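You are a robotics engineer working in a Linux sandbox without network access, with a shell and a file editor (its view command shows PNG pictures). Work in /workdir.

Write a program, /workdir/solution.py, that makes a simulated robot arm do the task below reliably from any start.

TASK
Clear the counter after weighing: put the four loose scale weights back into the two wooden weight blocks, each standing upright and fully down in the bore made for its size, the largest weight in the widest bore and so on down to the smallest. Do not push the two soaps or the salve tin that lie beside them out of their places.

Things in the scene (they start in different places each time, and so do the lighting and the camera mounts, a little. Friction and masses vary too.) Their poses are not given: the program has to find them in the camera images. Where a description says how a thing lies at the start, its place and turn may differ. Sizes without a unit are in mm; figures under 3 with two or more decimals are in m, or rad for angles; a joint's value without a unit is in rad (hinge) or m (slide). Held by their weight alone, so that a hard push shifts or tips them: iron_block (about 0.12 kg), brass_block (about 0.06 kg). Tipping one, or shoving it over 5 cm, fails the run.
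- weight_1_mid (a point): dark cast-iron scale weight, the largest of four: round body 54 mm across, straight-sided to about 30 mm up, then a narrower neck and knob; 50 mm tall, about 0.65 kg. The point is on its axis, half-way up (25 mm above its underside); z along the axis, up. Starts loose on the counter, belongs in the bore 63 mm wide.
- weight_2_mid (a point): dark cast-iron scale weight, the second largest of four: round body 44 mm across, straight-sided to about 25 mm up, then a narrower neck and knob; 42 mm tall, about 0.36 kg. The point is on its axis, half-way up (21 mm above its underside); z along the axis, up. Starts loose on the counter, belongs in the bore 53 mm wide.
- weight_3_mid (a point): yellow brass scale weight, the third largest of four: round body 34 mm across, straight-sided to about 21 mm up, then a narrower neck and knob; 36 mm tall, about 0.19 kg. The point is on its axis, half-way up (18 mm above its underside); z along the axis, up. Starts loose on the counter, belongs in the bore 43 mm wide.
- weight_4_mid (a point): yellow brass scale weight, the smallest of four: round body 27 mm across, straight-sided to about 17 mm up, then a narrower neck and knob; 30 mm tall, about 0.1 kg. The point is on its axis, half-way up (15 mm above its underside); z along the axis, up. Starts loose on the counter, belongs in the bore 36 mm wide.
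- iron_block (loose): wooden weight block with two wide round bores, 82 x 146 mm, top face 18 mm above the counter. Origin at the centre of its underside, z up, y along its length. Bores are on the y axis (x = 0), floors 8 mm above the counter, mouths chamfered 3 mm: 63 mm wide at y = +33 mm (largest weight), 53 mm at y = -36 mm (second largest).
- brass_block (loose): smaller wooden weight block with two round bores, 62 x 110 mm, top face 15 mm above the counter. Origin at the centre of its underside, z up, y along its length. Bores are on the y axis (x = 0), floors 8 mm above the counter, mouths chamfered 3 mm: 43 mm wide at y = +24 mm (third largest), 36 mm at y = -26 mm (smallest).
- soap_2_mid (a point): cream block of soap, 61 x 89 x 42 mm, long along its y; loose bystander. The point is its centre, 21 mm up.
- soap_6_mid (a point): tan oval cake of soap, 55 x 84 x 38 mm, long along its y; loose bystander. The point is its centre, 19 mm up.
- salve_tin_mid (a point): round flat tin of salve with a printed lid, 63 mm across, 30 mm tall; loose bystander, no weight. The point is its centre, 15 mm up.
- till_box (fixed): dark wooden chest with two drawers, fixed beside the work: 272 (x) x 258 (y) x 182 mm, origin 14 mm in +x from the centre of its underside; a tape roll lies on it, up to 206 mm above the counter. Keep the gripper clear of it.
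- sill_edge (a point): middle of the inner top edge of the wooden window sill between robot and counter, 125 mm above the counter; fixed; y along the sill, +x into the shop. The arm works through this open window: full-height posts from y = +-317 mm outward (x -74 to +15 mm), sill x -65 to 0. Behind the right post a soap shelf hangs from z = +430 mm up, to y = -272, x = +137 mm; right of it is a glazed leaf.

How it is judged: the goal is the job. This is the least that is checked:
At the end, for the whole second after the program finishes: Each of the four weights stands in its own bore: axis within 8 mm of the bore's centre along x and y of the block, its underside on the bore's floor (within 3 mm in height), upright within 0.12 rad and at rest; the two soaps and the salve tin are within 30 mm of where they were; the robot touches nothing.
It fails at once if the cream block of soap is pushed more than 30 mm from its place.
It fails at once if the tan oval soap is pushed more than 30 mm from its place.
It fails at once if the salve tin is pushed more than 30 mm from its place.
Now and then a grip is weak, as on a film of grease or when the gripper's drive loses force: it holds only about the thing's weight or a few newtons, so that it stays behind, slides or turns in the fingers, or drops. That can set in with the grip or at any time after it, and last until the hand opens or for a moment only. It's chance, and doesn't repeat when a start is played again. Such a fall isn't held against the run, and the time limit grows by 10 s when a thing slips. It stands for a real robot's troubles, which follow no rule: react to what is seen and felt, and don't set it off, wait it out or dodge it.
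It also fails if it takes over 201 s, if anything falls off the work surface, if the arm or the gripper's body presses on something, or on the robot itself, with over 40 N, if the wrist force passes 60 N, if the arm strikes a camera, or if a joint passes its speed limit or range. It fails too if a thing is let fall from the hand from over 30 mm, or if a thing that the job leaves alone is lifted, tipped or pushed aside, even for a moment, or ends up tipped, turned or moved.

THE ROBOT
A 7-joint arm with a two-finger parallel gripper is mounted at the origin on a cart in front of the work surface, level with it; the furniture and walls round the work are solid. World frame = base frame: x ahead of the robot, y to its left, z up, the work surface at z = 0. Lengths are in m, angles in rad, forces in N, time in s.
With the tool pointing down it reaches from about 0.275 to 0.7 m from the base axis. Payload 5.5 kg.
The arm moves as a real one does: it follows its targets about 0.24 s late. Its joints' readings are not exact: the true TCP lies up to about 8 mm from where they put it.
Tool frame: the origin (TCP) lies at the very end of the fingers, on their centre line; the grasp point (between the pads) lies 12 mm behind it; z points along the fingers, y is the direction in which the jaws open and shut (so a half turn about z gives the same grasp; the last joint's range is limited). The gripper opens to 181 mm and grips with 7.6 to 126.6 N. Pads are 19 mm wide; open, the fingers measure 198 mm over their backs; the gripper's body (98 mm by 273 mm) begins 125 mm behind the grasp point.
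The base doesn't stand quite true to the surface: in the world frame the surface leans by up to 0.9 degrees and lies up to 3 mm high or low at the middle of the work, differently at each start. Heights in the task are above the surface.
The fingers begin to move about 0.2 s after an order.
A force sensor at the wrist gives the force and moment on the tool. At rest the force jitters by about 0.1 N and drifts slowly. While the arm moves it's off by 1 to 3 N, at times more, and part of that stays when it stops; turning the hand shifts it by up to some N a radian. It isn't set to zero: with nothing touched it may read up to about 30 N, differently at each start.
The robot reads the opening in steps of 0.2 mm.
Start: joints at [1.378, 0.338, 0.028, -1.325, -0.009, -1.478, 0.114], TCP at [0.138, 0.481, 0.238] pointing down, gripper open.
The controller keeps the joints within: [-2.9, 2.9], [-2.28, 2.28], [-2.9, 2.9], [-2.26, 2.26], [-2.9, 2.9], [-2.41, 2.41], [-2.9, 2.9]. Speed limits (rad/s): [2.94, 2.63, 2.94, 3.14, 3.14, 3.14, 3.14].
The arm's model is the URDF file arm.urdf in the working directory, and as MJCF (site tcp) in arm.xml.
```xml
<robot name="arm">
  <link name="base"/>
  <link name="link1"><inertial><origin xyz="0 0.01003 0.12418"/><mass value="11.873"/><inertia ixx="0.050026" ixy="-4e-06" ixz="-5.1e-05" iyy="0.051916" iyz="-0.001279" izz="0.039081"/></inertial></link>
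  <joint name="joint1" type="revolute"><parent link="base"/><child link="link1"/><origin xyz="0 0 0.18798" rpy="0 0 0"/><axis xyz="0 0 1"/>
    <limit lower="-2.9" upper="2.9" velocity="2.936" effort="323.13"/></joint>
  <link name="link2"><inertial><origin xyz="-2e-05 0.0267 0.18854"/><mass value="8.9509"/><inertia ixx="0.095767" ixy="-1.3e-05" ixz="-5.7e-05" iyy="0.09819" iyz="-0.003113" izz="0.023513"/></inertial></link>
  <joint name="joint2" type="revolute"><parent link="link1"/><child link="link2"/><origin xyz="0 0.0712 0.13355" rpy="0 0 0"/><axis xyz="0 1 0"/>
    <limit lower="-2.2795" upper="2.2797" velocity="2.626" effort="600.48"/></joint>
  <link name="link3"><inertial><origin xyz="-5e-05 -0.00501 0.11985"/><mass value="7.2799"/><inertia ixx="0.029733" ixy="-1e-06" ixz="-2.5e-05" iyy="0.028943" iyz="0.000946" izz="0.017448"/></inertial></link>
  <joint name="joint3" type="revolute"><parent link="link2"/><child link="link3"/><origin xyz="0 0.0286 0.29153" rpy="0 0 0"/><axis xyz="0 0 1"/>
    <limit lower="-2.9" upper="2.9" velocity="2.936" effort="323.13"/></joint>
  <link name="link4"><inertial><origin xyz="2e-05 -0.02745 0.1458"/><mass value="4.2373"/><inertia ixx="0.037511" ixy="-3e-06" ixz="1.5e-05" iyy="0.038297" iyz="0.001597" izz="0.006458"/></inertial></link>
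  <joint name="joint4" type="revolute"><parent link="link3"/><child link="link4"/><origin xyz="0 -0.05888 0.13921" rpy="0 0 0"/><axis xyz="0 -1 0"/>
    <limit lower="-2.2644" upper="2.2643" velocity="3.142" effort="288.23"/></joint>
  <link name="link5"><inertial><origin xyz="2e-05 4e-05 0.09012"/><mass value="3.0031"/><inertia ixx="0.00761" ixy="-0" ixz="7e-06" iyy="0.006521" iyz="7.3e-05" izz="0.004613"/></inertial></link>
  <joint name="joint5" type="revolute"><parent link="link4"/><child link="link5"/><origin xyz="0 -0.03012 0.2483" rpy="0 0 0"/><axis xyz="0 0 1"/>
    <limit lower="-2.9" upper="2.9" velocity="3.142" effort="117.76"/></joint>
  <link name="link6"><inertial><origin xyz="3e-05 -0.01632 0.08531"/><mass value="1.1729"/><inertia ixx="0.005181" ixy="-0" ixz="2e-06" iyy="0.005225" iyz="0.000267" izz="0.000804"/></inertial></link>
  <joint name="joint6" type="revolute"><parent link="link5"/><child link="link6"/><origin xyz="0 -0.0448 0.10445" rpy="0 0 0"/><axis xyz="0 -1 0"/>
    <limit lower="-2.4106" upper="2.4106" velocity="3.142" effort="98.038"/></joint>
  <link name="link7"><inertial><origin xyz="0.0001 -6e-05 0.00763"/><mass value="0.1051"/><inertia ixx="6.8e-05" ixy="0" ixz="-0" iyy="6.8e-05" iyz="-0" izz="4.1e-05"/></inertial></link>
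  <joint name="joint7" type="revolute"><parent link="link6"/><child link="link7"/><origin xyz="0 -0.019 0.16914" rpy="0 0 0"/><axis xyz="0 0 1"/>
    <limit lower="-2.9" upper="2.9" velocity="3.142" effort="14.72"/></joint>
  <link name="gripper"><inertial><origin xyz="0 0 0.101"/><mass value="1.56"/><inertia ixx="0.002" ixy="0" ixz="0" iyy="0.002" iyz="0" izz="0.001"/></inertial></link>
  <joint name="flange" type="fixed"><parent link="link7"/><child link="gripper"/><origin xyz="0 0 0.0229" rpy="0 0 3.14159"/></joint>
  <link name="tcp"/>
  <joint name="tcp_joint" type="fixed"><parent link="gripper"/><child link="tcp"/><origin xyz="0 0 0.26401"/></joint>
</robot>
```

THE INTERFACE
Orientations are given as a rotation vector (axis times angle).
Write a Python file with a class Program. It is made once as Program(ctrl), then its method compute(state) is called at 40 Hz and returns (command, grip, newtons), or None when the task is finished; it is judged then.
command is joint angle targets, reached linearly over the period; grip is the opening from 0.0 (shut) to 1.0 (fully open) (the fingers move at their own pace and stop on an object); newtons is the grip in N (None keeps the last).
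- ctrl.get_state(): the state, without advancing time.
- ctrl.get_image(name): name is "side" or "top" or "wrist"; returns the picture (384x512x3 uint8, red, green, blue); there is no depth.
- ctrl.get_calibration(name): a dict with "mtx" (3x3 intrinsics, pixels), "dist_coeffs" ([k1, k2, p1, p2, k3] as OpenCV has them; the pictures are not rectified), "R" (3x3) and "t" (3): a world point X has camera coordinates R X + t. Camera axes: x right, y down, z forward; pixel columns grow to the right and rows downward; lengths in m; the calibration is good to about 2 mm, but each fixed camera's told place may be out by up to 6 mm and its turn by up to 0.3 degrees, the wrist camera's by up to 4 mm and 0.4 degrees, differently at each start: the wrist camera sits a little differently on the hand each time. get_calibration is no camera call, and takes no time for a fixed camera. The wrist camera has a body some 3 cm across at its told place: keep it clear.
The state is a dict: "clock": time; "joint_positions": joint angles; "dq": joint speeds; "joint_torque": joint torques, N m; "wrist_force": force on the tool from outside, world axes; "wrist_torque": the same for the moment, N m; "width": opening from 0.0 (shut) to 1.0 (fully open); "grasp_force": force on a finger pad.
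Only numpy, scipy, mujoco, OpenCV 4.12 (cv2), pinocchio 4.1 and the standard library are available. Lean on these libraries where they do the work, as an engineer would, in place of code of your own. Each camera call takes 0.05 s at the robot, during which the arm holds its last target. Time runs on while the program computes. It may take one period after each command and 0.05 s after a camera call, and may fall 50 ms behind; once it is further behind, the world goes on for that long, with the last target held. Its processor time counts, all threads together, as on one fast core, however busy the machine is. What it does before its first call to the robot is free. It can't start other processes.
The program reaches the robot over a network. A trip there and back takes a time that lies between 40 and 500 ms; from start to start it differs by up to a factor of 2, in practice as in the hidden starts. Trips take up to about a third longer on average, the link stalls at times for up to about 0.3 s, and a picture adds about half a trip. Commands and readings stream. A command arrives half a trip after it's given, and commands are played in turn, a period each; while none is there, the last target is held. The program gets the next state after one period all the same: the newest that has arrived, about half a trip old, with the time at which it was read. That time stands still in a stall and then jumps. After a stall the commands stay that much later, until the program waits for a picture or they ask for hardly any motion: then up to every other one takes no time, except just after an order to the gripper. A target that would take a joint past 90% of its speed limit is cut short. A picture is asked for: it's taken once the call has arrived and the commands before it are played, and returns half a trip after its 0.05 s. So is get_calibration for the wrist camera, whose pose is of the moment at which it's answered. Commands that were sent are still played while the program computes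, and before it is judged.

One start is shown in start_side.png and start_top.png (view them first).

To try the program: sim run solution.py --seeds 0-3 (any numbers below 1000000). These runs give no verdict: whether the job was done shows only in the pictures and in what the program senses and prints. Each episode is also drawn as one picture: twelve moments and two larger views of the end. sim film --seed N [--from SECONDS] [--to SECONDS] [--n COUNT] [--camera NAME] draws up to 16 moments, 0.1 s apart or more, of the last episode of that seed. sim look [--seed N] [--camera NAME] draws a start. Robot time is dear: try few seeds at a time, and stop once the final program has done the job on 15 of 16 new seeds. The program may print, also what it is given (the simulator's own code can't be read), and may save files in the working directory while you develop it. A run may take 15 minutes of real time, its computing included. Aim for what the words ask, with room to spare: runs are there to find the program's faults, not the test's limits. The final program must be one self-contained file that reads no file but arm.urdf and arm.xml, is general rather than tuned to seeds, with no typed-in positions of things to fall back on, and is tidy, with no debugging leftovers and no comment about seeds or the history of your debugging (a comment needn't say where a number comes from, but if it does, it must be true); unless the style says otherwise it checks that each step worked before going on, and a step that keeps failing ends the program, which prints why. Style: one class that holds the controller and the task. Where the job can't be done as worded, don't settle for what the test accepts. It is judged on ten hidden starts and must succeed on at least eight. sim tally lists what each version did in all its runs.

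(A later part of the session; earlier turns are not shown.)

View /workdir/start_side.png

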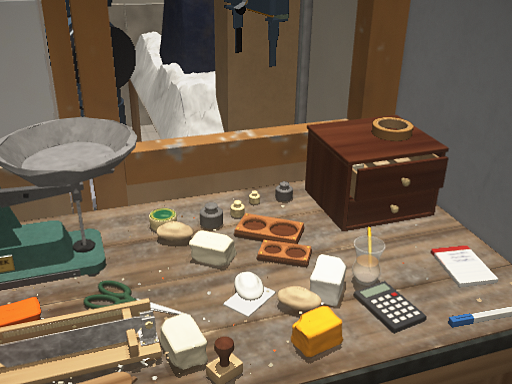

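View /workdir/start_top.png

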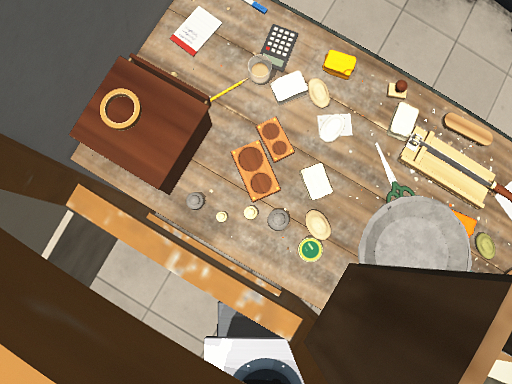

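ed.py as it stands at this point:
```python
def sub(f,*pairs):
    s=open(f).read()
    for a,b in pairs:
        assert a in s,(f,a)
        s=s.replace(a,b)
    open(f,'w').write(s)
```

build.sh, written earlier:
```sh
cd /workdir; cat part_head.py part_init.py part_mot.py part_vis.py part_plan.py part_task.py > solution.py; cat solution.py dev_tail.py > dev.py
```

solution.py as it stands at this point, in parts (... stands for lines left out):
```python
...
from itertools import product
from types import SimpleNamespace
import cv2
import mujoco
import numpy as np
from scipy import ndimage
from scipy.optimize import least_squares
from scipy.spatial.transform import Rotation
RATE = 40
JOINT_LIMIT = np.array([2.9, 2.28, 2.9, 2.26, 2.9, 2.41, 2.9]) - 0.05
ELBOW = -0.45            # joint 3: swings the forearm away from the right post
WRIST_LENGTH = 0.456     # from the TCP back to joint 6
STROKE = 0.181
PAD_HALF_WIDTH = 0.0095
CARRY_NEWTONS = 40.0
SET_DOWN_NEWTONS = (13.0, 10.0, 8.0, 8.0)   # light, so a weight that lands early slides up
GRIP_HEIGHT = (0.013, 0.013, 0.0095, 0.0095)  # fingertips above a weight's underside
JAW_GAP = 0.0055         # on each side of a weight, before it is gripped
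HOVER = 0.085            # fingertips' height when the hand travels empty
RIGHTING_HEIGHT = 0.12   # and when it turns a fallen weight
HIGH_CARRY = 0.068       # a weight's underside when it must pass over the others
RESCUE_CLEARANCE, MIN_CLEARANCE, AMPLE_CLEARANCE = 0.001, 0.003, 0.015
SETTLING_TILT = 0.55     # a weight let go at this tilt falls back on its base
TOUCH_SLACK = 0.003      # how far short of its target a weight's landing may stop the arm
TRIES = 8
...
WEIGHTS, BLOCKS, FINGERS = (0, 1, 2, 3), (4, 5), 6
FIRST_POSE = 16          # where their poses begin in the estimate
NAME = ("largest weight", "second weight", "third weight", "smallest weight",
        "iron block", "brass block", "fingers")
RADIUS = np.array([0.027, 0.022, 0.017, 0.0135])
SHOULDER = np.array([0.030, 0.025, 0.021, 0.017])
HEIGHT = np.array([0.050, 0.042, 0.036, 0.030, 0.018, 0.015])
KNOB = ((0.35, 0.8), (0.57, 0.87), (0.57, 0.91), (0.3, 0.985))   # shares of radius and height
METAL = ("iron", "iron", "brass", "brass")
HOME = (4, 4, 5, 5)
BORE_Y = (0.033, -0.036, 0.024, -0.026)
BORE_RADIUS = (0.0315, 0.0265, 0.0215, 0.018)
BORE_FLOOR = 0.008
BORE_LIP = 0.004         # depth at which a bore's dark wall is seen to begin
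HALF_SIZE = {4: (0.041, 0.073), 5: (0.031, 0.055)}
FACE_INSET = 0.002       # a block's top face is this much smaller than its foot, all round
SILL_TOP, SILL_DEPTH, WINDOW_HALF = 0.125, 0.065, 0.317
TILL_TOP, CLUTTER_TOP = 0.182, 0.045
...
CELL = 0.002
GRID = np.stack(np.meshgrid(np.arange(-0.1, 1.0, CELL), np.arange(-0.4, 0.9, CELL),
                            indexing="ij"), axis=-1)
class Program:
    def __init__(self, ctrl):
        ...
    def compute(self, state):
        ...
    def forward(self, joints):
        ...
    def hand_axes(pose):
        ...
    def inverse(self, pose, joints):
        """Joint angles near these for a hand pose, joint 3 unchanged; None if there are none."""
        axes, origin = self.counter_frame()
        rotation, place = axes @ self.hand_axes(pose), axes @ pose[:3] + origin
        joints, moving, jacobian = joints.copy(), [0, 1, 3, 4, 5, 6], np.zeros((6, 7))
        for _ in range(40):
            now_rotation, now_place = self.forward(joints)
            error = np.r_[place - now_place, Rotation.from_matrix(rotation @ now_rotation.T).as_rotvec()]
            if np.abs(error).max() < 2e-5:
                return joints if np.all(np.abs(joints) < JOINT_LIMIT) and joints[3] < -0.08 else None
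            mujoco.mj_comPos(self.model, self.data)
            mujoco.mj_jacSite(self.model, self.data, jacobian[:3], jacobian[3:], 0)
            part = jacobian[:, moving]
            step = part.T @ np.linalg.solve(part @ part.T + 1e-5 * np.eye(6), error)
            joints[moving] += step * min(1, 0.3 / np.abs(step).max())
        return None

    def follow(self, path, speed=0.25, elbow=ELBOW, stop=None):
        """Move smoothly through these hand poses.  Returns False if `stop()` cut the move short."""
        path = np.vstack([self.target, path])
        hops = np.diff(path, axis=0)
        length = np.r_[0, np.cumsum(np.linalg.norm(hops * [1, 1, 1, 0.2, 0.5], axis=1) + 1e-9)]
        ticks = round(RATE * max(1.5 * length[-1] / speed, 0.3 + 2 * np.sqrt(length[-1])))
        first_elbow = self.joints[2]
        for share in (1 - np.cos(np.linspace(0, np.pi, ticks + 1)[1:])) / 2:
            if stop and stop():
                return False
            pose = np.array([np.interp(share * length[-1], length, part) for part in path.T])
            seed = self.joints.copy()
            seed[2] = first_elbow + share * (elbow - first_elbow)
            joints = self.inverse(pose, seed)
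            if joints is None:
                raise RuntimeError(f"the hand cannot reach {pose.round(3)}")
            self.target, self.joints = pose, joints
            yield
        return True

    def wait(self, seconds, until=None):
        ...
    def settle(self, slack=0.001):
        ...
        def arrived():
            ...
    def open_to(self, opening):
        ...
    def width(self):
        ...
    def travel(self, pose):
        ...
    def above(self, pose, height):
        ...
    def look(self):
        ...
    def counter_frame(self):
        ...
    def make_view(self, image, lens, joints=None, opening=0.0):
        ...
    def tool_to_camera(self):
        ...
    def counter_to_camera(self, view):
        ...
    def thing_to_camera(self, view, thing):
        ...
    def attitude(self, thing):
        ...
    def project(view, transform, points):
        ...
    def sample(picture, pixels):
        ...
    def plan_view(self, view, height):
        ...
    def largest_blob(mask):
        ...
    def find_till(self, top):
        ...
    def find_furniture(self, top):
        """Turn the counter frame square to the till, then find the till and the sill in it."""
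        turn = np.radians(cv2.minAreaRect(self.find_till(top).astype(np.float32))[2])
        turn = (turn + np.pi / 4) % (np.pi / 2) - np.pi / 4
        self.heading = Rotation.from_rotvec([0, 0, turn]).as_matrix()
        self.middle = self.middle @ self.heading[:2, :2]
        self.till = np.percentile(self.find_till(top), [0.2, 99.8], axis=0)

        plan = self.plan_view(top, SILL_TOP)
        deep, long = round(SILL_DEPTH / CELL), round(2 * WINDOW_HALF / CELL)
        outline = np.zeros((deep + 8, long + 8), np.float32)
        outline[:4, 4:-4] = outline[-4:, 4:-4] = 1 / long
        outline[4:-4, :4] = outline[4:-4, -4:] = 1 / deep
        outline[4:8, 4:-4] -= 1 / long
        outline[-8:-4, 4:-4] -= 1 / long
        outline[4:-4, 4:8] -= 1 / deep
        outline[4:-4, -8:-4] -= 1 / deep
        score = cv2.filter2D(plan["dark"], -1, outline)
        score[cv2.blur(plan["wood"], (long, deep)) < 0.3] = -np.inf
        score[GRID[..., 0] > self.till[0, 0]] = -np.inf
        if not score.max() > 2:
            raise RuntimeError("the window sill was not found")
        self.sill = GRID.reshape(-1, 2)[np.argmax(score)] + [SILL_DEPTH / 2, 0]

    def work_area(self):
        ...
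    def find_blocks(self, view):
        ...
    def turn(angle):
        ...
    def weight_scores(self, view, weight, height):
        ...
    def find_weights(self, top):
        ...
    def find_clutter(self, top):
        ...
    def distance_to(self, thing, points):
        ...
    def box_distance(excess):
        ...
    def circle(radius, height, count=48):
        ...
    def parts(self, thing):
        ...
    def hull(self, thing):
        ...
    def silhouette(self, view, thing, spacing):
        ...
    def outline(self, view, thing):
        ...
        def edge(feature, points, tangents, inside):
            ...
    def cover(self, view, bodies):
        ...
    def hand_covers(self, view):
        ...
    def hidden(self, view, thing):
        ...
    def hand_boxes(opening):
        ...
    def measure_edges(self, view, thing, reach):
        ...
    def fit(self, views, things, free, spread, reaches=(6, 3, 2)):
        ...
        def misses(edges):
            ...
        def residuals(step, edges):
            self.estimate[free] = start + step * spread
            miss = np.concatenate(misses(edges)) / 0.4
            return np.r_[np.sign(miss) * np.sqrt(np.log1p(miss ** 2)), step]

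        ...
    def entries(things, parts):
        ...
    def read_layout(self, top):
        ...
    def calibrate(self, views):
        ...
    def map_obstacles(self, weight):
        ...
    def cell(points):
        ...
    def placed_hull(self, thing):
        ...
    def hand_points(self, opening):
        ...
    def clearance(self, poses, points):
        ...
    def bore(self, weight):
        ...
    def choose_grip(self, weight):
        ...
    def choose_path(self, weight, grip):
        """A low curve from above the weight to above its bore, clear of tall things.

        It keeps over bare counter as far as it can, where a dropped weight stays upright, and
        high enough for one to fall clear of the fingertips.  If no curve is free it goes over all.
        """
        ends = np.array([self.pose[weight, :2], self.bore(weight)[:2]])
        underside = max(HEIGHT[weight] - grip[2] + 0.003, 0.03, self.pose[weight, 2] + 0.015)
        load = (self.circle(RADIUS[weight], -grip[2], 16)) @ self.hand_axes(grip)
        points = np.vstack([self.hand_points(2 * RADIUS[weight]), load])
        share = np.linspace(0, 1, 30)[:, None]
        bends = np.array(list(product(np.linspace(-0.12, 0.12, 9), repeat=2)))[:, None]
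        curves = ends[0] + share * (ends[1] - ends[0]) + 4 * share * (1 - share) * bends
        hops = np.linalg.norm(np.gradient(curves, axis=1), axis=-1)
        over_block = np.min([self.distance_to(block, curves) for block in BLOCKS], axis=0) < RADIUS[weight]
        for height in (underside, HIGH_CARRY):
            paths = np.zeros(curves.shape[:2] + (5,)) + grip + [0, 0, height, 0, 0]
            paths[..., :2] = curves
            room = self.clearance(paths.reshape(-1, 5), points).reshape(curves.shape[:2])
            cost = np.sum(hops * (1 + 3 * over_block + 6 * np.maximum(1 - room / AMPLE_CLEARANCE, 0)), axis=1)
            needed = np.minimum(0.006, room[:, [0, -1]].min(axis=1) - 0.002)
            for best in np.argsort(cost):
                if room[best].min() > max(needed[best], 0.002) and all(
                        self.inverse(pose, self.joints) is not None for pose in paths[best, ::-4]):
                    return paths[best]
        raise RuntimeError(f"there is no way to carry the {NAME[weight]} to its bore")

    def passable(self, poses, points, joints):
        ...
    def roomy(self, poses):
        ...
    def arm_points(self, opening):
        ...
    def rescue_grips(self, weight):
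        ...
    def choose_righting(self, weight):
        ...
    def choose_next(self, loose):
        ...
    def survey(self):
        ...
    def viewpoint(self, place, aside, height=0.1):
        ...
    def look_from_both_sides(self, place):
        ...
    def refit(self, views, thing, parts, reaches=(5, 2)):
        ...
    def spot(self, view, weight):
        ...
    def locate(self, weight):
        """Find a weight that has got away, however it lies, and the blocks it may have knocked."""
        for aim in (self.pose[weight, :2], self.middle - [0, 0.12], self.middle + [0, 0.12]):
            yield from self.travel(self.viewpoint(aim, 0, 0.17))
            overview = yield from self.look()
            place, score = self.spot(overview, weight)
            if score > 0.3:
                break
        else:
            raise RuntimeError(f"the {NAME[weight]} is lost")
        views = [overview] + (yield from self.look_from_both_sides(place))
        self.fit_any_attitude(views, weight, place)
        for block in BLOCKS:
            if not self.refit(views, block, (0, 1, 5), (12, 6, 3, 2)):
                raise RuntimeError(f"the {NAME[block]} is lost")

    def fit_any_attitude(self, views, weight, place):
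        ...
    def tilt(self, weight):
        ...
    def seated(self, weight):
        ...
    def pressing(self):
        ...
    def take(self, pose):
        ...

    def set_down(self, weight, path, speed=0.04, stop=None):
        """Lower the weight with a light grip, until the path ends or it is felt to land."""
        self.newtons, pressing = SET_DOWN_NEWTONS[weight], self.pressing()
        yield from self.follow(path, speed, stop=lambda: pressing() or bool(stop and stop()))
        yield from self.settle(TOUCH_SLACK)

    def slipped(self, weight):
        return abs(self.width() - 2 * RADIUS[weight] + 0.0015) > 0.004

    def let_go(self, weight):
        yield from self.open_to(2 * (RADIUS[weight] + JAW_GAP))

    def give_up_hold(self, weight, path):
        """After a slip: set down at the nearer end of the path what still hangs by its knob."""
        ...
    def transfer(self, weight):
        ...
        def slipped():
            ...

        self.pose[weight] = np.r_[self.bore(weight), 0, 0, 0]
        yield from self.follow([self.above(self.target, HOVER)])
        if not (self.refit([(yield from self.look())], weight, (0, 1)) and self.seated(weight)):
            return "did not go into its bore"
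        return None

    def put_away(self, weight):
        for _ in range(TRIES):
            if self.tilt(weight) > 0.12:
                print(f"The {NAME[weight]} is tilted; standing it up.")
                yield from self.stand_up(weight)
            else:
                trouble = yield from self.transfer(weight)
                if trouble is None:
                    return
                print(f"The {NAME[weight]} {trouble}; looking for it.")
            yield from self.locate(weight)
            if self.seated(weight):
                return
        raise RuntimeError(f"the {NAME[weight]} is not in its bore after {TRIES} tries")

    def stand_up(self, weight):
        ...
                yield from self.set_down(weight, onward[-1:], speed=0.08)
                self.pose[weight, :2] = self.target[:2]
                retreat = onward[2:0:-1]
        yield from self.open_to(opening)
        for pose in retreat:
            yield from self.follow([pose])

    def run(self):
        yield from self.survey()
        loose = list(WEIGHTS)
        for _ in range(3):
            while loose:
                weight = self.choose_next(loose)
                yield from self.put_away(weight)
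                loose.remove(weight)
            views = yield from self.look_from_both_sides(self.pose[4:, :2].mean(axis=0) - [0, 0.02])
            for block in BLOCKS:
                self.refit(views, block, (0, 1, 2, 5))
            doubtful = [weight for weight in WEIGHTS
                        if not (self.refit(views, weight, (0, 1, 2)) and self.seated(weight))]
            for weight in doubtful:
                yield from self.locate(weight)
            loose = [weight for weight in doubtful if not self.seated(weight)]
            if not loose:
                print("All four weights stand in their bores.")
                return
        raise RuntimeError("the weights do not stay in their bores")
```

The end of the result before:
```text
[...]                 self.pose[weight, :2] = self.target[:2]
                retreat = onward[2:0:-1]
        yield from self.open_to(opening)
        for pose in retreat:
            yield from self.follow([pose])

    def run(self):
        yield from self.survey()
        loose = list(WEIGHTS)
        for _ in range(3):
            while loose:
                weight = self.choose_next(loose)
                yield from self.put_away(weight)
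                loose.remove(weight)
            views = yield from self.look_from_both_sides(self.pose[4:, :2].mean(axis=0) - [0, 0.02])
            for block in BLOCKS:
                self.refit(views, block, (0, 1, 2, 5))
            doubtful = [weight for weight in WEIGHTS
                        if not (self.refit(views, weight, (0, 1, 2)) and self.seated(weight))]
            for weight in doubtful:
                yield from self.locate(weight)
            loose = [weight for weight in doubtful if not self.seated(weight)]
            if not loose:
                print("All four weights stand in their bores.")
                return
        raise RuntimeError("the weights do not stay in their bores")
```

```bash
cd /workdir; python - <<'E'
from ed import sub
sub('part_mot.py',("speed=0.25, elbow=ELBOW, stop","speed=0.25, stop"),("(elbow - first_elbow)","(ELBOW - first_elbow)"),
("""                return joints if np.all(np.abs(joints) < JOINT_LIMIT) and joints[3] < -0.08 else None
""","""                bent = joints[3] < -0.18
                return joints if bent and np.all(np.abs(joints) < JOINT_LIMIT) else None
"""))
sub('part_task.py',("""            if not self.refit(views, block, (0, 1, 5), (12, 6, 3, 2)):
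                raise""","""            if self.refit(views, block, (0, 1, 5), (12, 6, 3, 2)):
                continue
            self.pose[block, (0, 1, 5)] = self.find_blocks(overview)[BLOCKS.index(block)]
            if not self.refit(views, block, (0, 1, 5), (6, 3, 2)):
                raise"""),
("""    def put_away(self, weight):
""",'''    def put_away(self, weight):
        """Keep at one weight, finding it again after each mishap, until it stands in its bore."""
'''),
("""    def run(self):
""",'''    def run(self):
        """The whole task, as a generator that yields once for each command."""
'''),
("""    def slipped(self, weight):
""",'''    def slipped(self, weight):
        """Whether the fingers, whose pads give a little, are no longer on the weight's body."""
'''))
sub('part_vis.py',("        plan = self.plan_view(top, SILL_TOP)\n","        # The sill's top is a strip of wood of known size that is brighter than its surroundings.\n        plan = self.plan_view(top, SILL_TOP)\n"),
("            miss = np.concatenate(misses(edges)) / 0.4\n","            miss = np.concatenate(misses(edges)) / 0.4     # Cauchy loss on the edges only\n"))
sub('part_plan.py',("load = (self.circle(RADIUS[weight], -grip[2], 16)) @","load = self.circle(RADIUS[weight], -grip[2], 16) @"))
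E
sh build.sh; sim run solution.py --seeds 100-107
```

```text
seed 100: ran (105.53 s, 6.61 s of it while the program computed)
  peaks (forces smoothed over 0.04 s; joint_speed as a share of its limit): {'wrist_N': 7.26, 'joint_speed': 0.32}
  printed:
    The third weight slipped; looking for it.
    All four weights stand in their bores.
seed 101: ran (84.54 s, 4.79 s of it while the program computed)
  peaks (forces smoothed over 0.04 s; joint_speed as a share of its limit): {'wrist_N': 8.14, 'joint_speed': 0.28}
  printed:
    All four weights stand in their bores.
seed 102: ran (96.52 s, 5.61 s of it while the program computed)
  peaks (forces smoothed over 0.04 s; joint_speed as a share of its limit): {'wrist_N': 8.13, 'joint_speed': 0.29}
  printed:
    The second weight slipped; looking for it.
    All four weights stand in their bores.
seed 103: ran (80.87 s, 4.87 s of it while the program computed)
  peaks (forces smoothed over 0.04 s; joint_speed as a share of its limit): {'wrist_N': 7.43, 'joint_speed': 0.3}
  printed:
    All four weights stand in their bores.
seed 104: ran (92.49 s, 4.9 s of it while the program computed)
  peaks (forces smoothed over 0.04 s; joint_speed as a share of its limit): {'wrist_N': 6.97, 'joint_speed': 0.33}
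  printed:
    All four weights stand in their bores.
seed 105: ran (84.78 s, 4.99 s of it while the program computed)
  peaks (forces smoothed over 0.04 s; joint_speed as a share of its limit): {'wrist_N': 14.55, 'joint_speed': 0.29}
  printed:
    All four weights stand in their bores.
seed 106: ran (34.73 s, 4.07 s of it while the program computed)
  peaks (forces smoothed over 0.04 s; joint_speed as a share of its limit): {'wrist_N': 2.94, 'joint_speed': 0.28}
  printed:
    Stopped: there is no room to grip the smallest weight
seed 107: ran (81.59 s, 4.89 s of it while the program computed)
  peaks (forces smoothed over 0.04 s; joint_speed as a share of its limit): {'wrist_N': 7.21, 'joint_speed': 0.31}
  printed:
    All four weights stand in their bores.
seed 100 drawn, picture: /workdir/pics/film_71_100.png
seed 101 drawn, picture: /workdir/pics/film_71_101.png
seed 102 drawn, picture: /workdir/pics/film_71_102.png
seed 103 drawn, picture: /workdir/pics/film_71_103.png
seed 104 drawn, picture: /workdir/pics/film_71_104.png
seed 105 drawn, picture: /workdir/pics/film_71_105.png
seed 106 drawn, picture: /workdir/pics/film_71_106.png
seed 107 drawn, picture: /workdir/pics/film_71_107.png
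8 run
```

View /workdir/pics/film_71_106.png

```bash
cd /workdir; cat dev.py - > sv.py <<'E'
    def run(s):
        yield from s.survey()
        s.views.append((s.views[-1][0],s.views[-1][1],s.views[-1][2],s.estimate.copy(),0))
E
sim run sv.py --seeds 106
```

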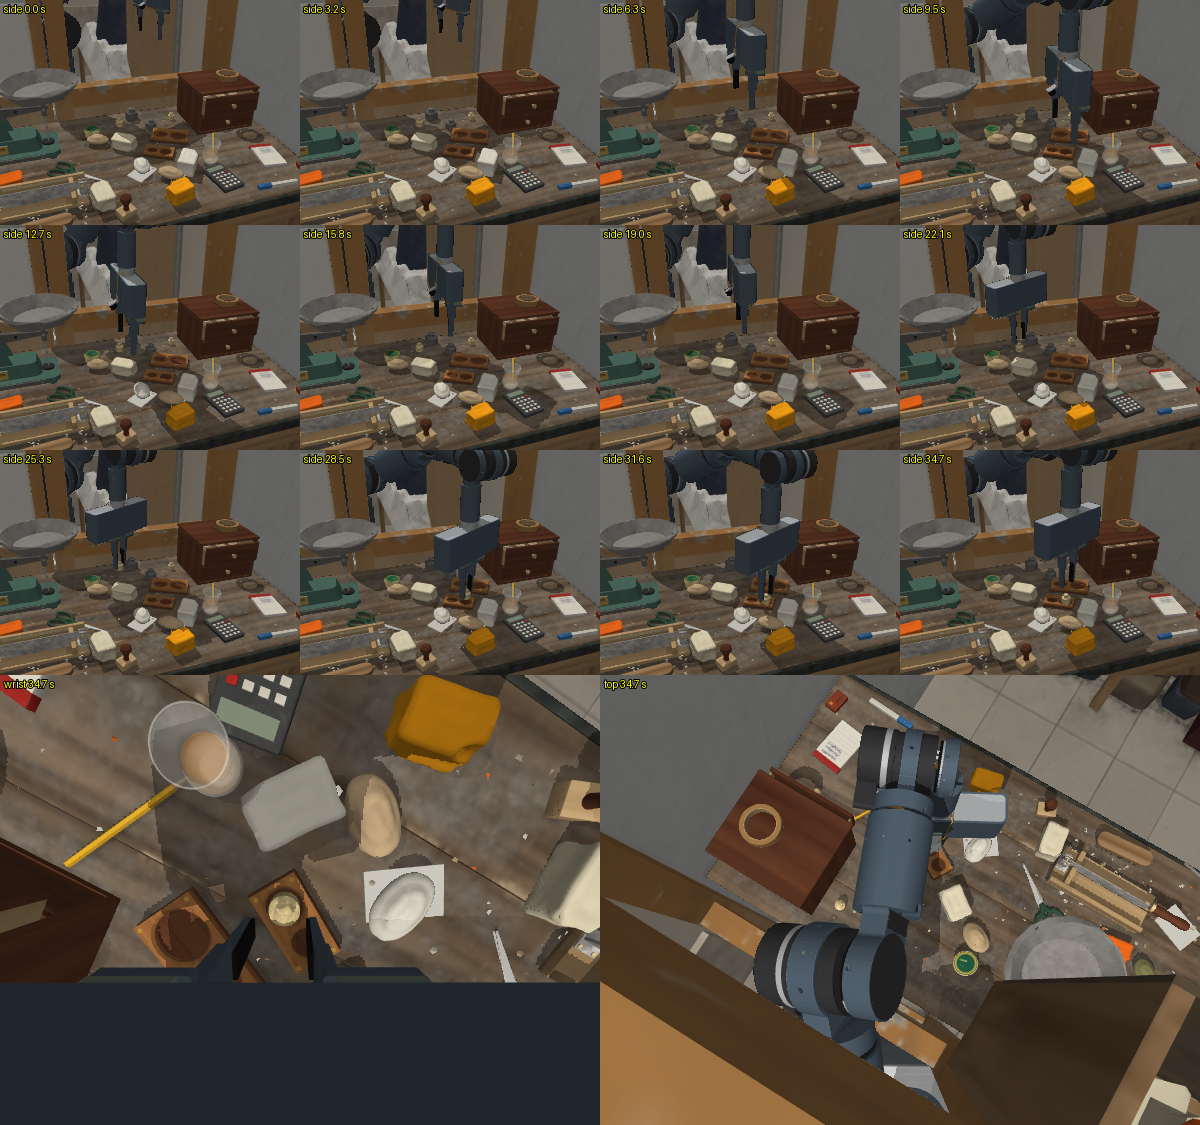

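```text
seed 106: ran (19.86 s, 3.82 s of it while the program computed)
  peaks (forces smoothed over 0.04 s; joint_speed as a share of its limit): {'wrist_N': 2.28, 'joint_speed': 0.28}
  printed:
      16.4 cal [ 97.6  93.5  97.9  97.5  84.   91.7 100. ] [-0.5  0.6  2.8  0.4 -3.2  0.2 12.6  0.9 -0.5]
      16.4 tag 2902
seed 106 drawn, picture: /workdir/pics/film_72_106.png
1 run
```

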